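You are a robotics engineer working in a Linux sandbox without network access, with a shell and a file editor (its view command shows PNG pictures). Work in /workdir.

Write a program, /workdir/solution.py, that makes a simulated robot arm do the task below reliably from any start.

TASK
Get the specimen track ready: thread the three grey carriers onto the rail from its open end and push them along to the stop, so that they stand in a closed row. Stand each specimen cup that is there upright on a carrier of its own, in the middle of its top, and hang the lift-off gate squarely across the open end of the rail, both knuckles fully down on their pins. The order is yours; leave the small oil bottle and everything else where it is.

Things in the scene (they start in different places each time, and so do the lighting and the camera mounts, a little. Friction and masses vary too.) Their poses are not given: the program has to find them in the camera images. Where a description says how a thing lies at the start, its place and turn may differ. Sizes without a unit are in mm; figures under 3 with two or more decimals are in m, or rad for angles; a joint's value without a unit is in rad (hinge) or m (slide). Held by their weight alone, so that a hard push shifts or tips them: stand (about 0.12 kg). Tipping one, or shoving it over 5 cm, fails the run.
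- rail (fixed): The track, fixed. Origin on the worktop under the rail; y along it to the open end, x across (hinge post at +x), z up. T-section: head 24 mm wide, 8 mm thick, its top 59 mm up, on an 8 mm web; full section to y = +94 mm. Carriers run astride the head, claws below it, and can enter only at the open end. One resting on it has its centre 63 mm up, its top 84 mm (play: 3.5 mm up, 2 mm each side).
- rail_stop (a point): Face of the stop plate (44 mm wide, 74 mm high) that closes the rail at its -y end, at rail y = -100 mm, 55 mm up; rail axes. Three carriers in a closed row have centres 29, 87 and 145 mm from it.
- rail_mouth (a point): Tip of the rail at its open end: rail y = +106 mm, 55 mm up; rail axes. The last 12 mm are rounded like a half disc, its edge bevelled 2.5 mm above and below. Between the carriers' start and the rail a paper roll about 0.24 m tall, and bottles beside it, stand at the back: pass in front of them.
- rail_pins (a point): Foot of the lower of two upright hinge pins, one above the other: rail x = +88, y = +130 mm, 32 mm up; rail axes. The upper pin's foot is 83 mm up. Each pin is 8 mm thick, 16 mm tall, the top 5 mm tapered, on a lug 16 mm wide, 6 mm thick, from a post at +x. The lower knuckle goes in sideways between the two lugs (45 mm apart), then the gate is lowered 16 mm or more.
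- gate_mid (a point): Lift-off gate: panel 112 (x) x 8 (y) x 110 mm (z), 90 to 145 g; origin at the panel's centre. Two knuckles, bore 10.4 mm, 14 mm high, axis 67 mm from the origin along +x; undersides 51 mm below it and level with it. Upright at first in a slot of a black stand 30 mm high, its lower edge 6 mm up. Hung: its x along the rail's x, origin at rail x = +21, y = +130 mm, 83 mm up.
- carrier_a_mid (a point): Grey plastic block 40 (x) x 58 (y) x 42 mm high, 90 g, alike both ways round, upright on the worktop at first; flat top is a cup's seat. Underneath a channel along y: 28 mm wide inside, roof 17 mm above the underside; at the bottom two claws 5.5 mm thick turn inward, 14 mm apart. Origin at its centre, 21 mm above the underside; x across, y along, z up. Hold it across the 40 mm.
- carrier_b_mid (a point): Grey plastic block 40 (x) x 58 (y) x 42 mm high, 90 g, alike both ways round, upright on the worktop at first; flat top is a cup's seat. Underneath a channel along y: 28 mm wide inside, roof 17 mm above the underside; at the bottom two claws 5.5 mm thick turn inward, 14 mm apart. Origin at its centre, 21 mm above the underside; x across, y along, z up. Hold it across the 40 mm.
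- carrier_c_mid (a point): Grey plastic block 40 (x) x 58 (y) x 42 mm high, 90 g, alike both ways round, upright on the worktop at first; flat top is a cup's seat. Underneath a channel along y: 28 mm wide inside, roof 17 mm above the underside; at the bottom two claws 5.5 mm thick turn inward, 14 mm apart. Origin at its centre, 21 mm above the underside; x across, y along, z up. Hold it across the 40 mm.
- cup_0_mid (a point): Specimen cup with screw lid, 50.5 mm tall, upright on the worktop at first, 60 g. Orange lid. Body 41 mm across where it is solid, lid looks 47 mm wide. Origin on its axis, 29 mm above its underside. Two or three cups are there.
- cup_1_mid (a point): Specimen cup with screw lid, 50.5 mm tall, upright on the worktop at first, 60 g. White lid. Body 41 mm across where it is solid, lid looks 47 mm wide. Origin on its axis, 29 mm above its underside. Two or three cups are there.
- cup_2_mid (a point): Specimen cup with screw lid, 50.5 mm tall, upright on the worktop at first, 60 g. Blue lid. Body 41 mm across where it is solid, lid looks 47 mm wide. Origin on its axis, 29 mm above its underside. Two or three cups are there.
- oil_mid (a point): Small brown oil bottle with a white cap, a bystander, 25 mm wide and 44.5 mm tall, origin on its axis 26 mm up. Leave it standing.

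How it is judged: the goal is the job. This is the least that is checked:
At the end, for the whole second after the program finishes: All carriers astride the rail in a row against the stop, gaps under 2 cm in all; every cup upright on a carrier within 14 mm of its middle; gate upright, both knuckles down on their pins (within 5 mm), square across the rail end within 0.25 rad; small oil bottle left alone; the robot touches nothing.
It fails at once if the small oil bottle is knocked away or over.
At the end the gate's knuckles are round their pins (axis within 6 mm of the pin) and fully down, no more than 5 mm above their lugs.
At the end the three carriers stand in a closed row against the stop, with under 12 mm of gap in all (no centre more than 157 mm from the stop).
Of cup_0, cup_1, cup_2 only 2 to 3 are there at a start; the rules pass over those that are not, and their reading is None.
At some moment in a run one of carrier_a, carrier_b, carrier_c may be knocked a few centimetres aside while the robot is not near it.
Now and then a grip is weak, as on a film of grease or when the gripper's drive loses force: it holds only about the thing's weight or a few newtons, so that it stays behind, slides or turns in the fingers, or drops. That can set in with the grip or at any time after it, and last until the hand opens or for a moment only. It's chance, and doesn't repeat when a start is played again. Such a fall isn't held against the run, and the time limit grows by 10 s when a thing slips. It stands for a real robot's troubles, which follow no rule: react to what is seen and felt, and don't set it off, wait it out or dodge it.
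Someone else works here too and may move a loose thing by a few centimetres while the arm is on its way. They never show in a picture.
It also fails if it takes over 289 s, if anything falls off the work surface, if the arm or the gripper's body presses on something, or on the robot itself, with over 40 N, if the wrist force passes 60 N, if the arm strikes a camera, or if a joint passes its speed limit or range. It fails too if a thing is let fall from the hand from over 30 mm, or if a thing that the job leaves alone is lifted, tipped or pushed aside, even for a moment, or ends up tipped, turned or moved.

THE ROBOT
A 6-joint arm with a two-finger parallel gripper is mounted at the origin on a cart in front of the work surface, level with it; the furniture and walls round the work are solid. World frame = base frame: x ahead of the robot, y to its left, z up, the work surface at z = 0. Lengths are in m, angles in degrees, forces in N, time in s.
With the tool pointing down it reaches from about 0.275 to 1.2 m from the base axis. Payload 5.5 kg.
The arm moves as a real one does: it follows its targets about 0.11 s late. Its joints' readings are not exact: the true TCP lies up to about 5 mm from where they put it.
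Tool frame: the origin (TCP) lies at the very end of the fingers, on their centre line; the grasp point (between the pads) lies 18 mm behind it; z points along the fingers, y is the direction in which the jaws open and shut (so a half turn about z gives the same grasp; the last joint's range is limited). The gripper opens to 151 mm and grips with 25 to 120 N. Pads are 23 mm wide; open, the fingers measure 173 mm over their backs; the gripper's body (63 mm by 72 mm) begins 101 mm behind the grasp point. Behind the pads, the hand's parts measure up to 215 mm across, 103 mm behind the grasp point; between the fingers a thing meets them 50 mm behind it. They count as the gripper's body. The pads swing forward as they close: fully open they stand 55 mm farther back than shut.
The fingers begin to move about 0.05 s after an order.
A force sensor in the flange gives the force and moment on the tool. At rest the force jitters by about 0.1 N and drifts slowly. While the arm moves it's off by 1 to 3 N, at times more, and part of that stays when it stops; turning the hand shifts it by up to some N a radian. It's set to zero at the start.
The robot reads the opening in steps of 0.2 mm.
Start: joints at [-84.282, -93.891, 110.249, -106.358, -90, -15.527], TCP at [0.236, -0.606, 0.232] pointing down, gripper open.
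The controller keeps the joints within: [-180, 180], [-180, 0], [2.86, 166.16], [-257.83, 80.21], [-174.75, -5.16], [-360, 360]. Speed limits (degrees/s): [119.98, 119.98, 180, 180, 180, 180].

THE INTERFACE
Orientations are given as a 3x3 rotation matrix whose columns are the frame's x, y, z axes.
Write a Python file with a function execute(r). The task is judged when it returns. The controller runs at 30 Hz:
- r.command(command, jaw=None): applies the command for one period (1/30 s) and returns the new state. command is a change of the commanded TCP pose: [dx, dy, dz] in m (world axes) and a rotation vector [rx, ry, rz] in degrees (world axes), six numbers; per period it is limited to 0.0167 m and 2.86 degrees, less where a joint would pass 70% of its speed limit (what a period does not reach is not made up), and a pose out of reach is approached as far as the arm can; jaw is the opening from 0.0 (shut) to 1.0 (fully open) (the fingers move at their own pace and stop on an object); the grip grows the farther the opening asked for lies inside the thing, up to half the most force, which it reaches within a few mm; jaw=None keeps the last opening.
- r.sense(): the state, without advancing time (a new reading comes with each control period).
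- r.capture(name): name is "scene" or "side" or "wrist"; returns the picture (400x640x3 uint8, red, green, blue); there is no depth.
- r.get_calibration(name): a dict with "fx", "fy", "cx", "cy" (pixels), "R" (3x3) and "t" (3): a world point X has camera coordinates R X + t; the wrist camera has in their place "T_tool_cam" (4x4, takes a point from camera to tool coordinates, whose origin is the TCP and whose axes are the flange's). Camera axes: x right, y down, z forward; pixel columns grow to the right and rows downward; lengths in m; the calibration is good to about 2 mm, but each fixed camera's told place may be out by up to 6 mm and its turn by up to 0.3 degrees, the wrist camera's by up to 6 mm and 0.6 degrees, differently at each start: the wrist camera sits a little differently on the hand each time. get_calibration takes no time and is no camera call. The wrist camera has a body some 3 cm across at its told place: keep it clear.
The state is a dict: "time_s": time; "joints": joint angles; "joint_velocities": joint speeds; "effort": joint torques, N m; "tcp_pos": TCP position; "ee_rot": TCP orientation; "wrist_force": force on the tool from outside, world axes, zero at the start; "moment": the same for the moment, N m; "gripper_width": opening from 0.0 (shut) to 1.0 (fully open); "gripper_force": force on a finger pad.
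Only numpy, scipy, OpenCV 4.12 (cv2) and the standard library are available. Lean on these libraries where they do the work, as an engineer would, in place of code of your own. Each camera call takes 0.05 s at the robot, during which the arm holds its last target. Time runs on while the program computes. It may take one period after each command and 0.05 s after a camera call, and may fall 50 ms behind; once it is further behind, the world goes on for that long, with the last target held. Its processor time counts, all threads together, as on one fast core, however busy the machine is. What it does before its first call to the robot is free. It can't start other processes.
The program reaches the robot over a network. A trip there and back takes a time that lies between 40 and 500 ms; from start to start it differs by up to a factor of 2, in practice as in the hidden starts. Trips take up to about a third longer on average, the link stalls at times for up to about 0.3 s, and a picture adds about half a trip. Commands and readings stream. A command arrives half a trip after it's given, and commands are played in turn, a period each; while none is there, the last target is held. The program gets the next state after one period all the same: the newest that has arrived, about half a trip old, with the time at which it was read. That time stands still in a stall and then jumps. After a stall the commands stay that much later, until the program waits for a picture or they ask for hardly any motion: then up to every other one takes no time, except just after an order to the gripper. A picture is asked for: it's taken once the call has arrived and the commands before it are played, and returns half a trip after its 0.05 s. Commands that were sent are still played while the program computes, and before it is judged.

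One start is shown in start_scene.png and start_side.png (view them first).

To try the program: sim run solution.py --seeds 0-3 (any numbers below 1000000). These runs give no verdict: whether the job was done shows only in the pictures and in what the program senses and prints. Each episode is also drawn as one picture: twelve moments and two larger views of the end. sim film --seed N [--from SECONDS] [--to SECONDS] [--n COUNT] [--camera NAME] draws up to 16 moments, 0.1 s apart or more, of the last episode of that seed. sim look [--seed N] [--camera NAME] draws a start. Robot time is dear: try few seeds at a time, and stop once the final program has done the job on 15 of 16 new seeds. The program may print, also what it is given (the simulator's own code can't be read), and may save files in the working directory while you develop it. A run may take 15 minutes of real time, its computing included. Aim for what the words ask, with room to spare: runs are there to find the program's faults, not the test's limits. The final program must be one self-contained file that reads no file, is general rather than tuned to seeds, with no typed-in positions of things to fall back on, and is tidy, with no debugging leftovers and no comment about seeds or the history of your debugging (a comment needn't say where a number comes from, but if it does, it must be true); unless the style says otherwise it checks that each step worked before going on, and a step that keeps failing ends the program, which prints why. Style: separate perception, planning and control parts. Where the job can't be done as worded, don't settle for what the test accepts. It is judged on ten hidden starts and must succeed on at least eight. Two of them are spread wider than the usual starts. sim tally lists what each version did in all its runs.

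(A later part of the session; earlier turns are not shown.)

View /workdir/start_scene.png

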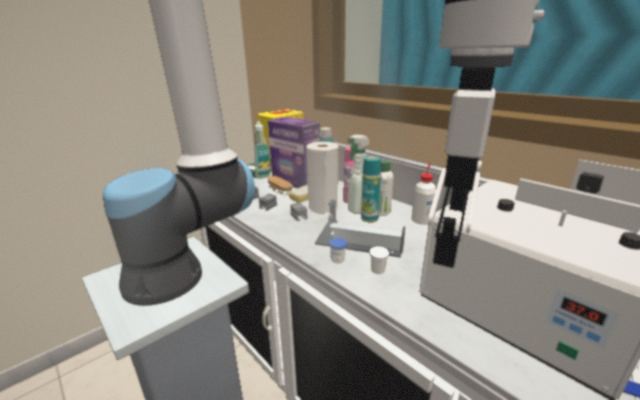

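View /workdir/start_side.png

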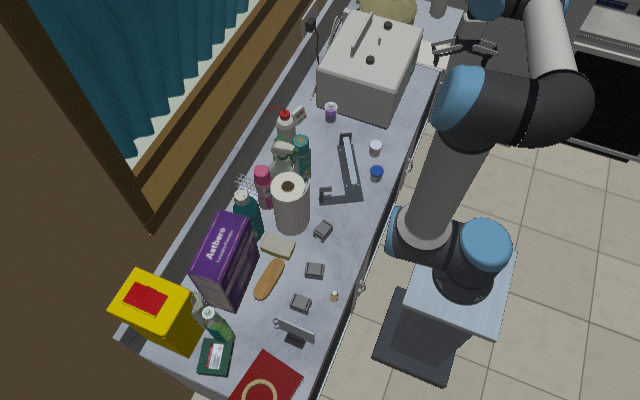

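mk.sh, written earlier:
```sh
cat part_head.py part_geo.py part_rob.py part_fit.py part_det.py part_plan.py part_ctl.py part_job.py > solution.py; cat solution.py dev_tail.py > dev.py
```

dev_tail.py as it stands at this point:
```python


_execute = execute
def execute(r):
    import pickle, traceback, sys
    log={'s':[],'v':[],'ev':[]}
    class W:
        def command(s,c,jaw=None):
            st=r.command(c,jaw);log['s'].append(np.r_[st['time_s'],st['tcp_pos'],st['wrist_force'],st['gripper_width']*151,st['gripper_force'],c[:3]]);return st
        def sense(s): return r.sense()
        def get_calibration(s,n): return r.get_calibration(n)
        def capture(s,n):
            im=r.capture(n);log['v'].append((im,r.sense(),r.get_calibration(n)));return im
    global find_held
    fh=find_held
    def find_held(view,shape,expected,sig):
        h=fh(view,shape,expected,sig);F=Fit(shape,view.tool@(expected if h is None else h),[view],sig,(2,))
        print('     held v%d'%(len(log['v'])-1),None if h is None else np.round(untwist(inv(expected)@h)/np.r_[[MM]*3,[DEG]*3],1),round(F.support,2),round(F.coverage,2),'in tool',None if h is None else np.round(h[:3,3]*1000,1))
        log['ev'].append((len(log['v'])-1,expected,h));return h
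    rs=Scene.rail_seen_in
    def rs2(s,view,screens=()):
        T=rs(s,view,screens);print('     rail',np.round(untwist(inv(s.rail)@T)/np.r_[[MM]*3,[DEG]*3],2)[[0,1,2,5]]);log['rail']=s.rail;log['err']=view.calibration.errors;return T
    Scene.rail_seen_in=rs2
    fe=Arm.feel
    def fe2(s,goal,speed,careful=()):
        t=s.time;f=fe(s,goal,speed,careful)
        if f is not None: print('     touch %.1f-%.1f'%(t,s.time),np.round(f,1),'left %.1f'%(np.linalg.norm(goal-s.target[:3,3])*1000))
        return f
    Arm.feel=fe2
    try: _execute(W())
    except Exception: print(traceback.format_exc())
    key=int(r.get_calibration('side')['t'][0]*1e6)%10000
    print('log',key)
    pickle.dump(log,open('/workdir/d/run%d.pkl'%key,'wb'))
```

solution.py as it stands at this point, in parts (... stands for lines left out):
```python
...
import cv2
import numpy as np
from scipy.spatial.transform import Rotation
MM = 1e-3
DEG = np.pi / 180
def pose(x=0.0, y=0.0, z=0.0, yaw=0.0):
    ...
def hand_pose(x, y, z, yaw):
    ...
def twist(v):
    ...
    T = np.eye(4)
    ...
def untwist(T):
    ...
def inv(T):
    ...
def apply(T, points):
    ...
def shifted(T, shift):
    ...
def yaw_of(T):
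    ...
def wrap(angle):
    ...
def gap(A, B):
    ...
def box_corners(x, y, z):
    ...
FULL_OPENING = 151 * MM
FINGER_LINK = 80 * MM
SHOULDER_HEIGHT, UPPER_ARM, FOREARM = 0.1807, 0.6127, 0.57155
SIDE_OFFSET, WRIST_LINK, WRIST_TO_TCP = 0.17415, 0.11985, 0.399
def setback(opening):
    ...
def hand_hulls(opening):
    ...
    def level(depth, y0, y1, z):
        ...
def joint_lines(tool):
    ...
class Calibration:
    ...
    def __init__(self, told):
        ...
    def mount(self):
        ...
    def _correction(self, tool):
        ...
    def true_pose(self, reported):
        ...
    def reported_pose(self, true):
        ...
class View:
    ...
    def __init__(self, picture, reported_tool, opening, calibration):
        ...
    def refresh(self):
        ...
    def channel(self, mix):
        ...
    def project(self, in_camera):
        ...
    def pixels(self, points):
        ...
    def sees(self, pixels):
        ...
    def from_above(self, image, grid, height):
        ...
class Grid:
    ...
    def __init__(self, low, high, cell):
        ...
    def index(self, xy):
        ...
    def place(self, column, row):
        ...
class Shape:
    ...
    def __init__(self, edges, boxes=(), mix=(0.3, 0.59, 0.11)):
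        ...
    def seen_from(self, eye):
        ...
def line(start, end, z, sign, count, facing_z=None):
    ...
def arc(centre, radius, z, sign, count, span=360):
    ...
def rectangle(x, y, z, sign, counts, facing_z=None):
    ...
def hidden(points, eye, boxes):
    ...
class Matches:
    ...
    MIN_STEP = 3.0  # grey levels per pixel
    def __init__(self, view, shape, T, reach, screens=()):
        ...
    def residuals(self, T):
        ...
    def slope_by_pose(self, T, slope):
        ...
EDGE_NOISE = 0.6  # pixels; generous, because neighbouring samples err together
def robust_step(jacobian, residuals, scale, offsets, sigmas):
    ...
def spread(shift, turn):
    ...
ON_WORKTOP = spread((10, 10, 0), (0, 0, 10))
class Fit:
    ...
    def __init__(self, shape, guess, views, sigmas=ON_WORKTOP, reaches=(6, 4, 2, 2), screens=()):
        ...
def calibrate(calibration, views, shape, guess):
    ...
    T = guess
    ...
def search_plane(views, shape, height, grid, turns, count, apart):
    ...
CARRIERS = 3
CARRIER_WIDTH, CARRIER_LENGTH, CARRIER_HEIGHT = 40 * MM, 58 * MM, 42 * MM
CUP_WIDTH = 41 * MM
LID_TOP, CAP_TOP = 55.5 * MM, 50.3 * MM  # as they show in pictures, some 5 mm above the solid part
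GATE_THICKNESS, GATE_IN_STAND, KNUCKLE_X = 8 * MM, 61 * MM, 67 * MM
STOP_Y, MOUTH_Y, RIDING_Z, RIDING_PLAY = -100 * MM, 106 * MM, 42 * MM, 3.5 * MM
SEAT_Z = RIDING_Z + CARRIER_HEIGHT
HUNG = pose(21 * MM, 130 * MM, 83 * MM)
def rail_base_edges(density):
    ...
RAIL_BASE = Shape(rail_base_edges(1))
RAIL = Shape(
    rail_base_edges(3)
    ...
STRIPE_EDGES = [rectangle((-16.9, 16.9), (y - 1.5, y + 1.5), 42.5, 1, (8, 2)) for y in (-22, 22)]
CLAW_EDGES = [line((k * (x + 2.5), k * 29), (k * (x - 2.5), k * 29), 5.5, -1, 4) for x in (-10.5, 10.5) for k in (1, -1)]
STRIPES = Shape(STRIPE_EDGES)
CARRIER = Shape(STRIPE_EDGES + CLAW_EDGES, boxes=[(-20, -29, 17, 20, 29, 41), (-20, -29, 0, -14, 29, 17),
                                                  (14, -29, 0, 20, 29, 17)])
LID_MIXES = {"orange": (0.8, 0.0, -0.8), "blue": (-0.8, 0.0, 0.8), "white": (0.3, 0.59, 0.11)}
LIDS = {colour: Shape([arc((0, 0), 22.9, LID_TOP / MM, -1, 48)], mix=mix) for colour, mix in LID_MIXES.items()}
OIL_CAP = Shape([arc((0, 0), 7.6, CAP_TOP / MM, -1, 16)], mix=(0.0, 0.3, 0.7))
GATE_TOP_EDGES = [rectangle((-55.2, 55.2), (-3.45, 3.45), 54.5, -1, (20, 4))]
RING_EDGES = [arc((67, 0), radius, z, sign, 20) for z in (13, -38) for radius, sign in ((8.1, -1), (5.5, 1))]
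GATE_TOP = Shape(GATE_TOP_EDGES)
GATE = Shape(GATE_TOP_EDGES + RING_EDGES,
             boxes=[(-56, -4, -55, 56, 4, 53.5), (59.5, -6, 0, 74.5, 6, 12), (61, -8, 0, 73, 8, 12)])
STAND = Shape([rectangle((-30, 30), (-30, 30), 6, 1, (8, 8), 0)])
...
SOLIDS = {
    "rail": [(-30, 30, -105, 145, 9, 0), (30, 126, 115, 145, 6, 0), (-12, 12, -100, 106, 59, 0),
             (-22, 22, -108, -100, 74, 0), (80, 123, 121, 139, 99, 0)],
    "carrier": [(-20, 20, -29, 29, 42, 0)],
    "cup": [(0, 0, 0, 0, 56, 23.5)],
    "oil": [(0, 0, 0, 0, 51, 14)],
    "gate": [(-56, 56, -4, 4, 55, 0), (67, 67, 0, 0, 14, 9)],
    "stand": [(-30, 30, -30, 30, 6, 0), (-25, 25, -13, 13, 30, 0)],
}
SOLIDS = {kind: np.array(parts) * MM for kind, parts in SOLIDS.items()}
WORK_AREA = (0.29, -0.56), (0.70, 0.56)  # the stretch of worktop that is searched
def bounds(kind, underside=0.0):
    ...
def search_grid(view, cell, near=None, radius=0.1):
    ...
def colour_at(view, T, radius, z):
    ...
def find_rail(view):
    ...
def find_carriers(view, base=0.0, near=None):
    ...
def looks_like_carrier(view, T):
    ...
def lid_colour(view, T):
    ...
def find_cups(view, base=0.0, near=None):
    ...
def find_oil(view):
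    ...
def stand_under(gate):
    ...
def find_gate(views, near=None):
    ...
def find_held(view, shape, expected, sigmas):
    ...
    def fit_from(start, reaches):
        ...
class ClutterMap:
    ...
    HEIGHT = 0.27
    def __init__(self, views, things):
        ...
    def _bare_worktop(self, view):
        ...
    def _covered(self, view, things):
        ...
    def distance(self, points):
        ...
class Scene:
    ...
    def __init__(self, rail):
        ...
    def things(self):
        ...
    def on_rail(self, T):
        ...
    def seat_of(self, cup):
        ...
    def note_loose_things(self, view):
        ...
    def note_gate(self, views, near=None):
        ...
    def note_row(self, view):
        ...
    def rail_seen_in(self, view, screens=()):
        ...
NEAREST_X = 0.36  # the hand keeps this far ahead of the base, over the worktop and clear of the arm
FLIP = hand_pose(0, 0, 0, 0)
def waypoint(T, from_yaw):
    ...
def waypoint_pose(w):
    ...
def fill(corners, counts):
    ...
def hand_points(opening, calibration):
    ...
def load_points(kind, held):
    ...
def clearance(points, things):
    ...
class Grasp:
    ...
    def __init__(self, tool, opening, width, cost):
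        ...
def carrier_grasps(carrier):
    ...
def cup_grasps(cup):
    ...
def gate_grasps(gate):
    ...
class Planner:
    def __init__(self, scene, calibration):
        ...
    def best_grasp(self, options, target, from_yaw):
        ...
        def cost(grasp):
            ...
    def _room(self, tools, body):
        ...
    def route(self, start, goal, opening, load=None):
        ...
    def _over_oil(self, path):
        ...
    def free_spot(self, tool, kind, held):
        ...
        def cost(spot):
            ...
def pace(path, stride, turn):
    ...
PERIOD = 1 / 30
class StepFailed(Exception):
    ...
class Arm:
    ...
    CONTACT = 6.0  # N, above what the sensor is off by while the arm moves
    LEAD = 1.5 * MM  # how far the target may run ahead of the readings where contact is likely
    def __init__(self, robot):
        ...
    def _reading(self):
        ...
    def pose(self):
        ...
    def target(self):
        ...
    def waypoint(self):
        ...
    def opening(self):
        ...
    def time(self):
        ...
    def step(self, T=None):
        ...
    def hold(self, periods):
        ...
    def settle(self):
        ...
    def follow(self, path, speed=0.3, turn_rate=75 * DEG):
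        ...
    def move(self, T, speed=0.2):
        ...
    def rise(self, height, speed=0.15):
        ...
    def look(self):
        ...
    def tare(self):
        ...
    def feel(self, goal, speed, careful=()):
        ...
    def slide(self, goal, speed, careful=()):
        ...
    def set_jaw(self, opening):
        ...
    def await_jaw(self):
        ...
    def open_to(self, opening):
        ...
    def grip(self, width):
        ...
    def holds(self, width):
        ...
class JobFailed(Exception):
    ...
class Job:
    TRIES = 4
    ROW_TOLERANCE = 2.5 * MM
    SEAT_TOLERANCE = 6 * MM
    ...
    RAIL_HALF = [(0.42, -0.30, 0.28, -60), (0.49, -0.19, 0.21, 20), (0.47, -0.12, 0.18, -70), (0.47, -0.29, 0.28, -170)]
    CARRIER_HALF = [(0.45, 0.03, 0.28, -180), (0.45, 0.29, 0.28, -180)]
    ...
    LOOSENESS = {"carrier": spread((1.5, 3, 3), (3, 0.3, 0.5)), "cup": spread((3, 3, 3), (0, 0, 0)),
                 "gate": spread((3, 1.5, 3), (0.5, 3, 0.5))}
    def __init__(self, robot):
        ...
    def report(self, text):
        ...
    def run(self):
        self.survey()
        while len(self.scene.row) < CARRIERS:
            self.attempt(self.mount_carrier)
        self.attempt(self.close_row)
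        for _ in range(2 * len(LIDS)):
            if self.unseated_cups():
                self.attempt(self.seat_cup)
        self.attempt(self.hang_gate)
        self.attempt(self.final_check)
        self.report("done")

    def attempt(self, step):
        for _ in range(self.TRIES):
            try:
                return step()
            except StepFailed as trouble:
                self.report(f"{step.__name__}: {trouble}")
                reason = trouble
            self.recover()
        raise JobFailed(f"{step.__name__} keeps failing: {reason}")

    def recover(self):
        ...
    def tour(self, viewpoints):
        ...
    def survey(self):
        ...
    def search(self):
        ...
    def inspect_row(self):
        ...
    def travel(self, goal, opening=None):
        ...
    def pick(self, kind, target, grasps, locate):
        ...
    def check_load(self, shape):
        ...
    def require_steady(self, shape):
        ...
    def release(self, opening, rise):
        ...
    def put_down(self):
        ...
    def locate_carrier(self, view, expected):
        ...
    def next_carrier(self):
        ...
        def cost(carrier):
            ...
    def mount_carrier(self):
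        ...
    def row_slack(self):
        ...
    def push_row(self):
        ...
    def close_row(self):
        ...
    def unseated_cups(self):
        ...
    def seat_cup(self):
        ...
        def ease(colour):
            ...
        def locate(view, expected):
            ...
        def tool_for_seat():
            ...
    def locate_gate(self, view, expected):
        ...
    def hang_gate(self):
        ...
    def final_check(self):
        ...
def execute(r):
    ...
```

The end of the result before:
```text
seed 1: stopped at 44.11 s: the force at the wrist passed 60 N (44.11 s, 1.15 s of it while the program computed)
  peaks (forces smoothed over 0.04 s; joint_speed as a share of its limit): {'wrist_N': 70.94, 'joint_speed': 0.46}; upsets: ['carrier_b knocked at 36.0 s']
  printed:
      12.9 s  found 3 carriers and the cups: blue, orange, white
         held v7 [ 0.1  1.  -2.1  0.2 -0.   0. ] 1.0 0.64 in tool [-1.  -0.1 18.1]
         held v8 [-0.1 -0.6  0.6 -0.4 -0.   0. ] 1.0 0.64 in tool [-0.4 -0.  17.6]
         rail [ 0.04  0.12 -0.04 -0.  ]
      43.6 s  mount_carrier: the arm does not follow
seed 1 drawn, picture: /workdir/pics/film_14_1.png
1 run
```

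```bash
cd /workdir; sim film --seed 1 --from 20 --to 44 --n 12 --camera wrist; ls d
```

View /workdir/pics/film_14_1.png

```text
picture: /workdir/pics/part_0_1.png
p0.pkl
p1.pkl
shut.png
v10.pkl
v12.pkl
v15.pkl
v16.pkl
v23.pkl
x1.npy
```

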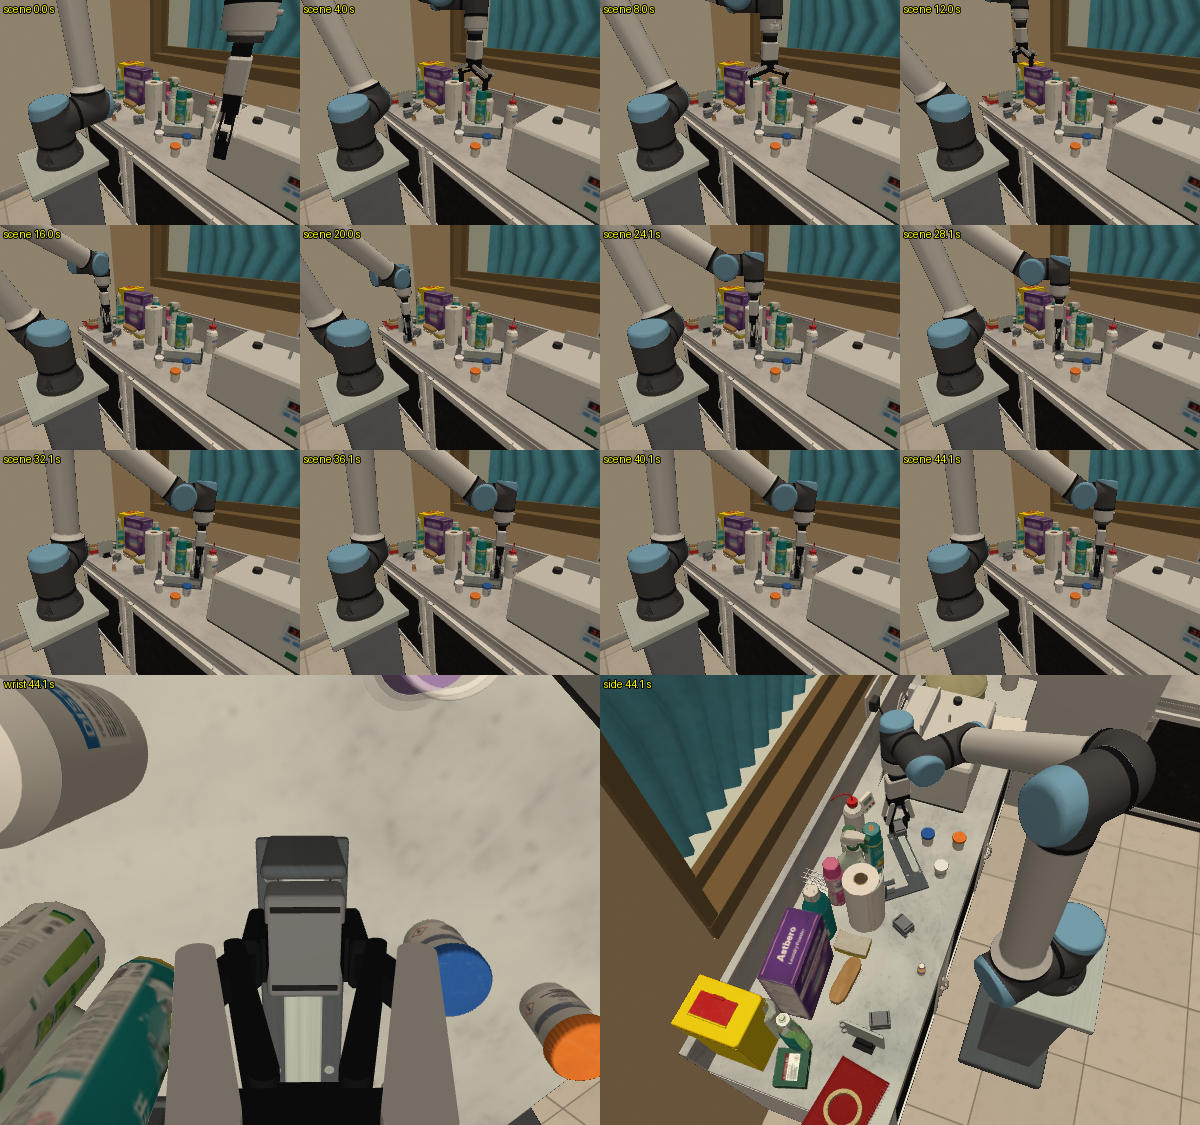

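```bash
cd /workdir; python3 - <<'E'
s=open('dev_tail.py').read()
s=s.replace("""    try: _execute(W())
    except Exception: print(traceback.format_exc())
    key=int(r.get_calibration('side')['t'][0]*1e6)%10000
    print('log',key)
    pickle.dump(log,open('/workdir/d/run%d.pkl'%key,'wb'))
""","""    key=int(r.get_calibration('side')['t'][0]*1e6)%10000
    print('log',key)
    fo=open('/workdir/d/run%d.pkl'%key,'wb',buffering=0)
    class L(list):
        def __init__(s,k): s.k=k
        def append(s,x): list.append(s,0);pickle.dump((s.k,x),fo)
    for k in ('s','v','ev'): log[k]=L(k)
    log['cal']=L('cal')
    try: _execute(W())
    except Exception: print(traceback.format_exc())
""").replace("log['rail']=s.rail;log['err']=view.calibration.errors","log['cal'].append((s.rail,view.calibration.errors))")
open('dev_tail.py','w').write(s)
s=open('lib.py').read()
s+='''
def loadrun(k):
    f=open(f'd/run{k}.pkl','rb');log={'s':[],'v':[],'ev':[],'cal':[]}
    while True:
        try: a,b=pickle.load(f);log[a].append(b)
        except Exception: break
    cal=Calibration(log['v'][0][2]);V=[]
    if log['cal']: cal.errors=log['cal'][0][1];cal.done=True
    for im,s,k in log['v']:
        T=np.eye(4);T[:3,:3]=s['ee_rot'];T[:3,3]=s['tcp_pos'];V.append(View(im,T,s['gripper_width']*.151,cal));V[-1].t=s['time_s']
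    S=np.array(log['s']);S[:,9:12]=np.cumsum(S[:,9:12],0)+S[0,1:4];S[:,1:4]*=1000;S[:,9:12]*=1000
    return log,V,S
'''
open('lib.py','w').write(s)
E
sh mk.sh; sed -i 's/^            self.recover()/            return/; s/^        while len(self.scene.row) < CARRIERS:/        self.attempt(self.mount_carrier);return\n        while 0:/' dev.py; sim run dev.py --seeds 1;  k=$(ls -t d | head -1 | tr -dc 0-9); cat > t9.py <<E
exec(open('lib.py').read())
log,V,S=loadrun($k)
print(S[(S[:,0]>16)&(S[:,0]<34)][::5])
e=log['ev']
cv2.imwrite('m1.png',np.hstack([draw(V[i],[(CARRIER,V[i].tool@h)],4)[500:1300,950:1750] for i,x,h in e]))
E
python3 t9.py
```

View /workdir/m1.png

```text
seed 1: ran (35.88 s, 1.12 s of it while the program computed)
  peaks (forces smoothed over 0.04 s; joint_speed as a share of its limit): {'wrist_N': 13.79, 'joint_speed': 0.46}
  printed:
    log 3200
      12.9 s  found 3 carriers and the cups: blue, orange, white
         held v7 [ 0.1  1.  -2.4  0.4 -0.   0.1] 1.0 0.61 in tool [-1.  -0.1 18.4]
         held v8 [-0.1 -0.6  0.6 -0.4 -0.   0.1] 1.0 0.61 in tool [-0.4 -0.  17.8]
         rail [ 0.03  0.1  -0.04 -0.  ]
         touch 25.1-31.9 [-4.3  4.6  1.1] left 3.1
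      34.5 s  carrier 1 is on the rail, slack 0.2 mm
seed 1 drawn, picture: /workdir/pics/film_15_1.png
1 run
[[  16.04  368.83  219.81 ...  368.84  219.82   77.25]
 [  16.22  368.83  219.82 ...  369.3   221.23   68.96]
 [  16.38  369.21  220.33 ...  369.93  223.13   57.73]
 ...
 [  33.57  589.55 -290.67 ...  568.54 -264.73  199.17]
 [  33.72  581.66 -280.85 ...  544.25 -234.79  200.2 ]
 [  33.9   555.93 -249.07 ...  536.19 -224.85  200.21]]
```

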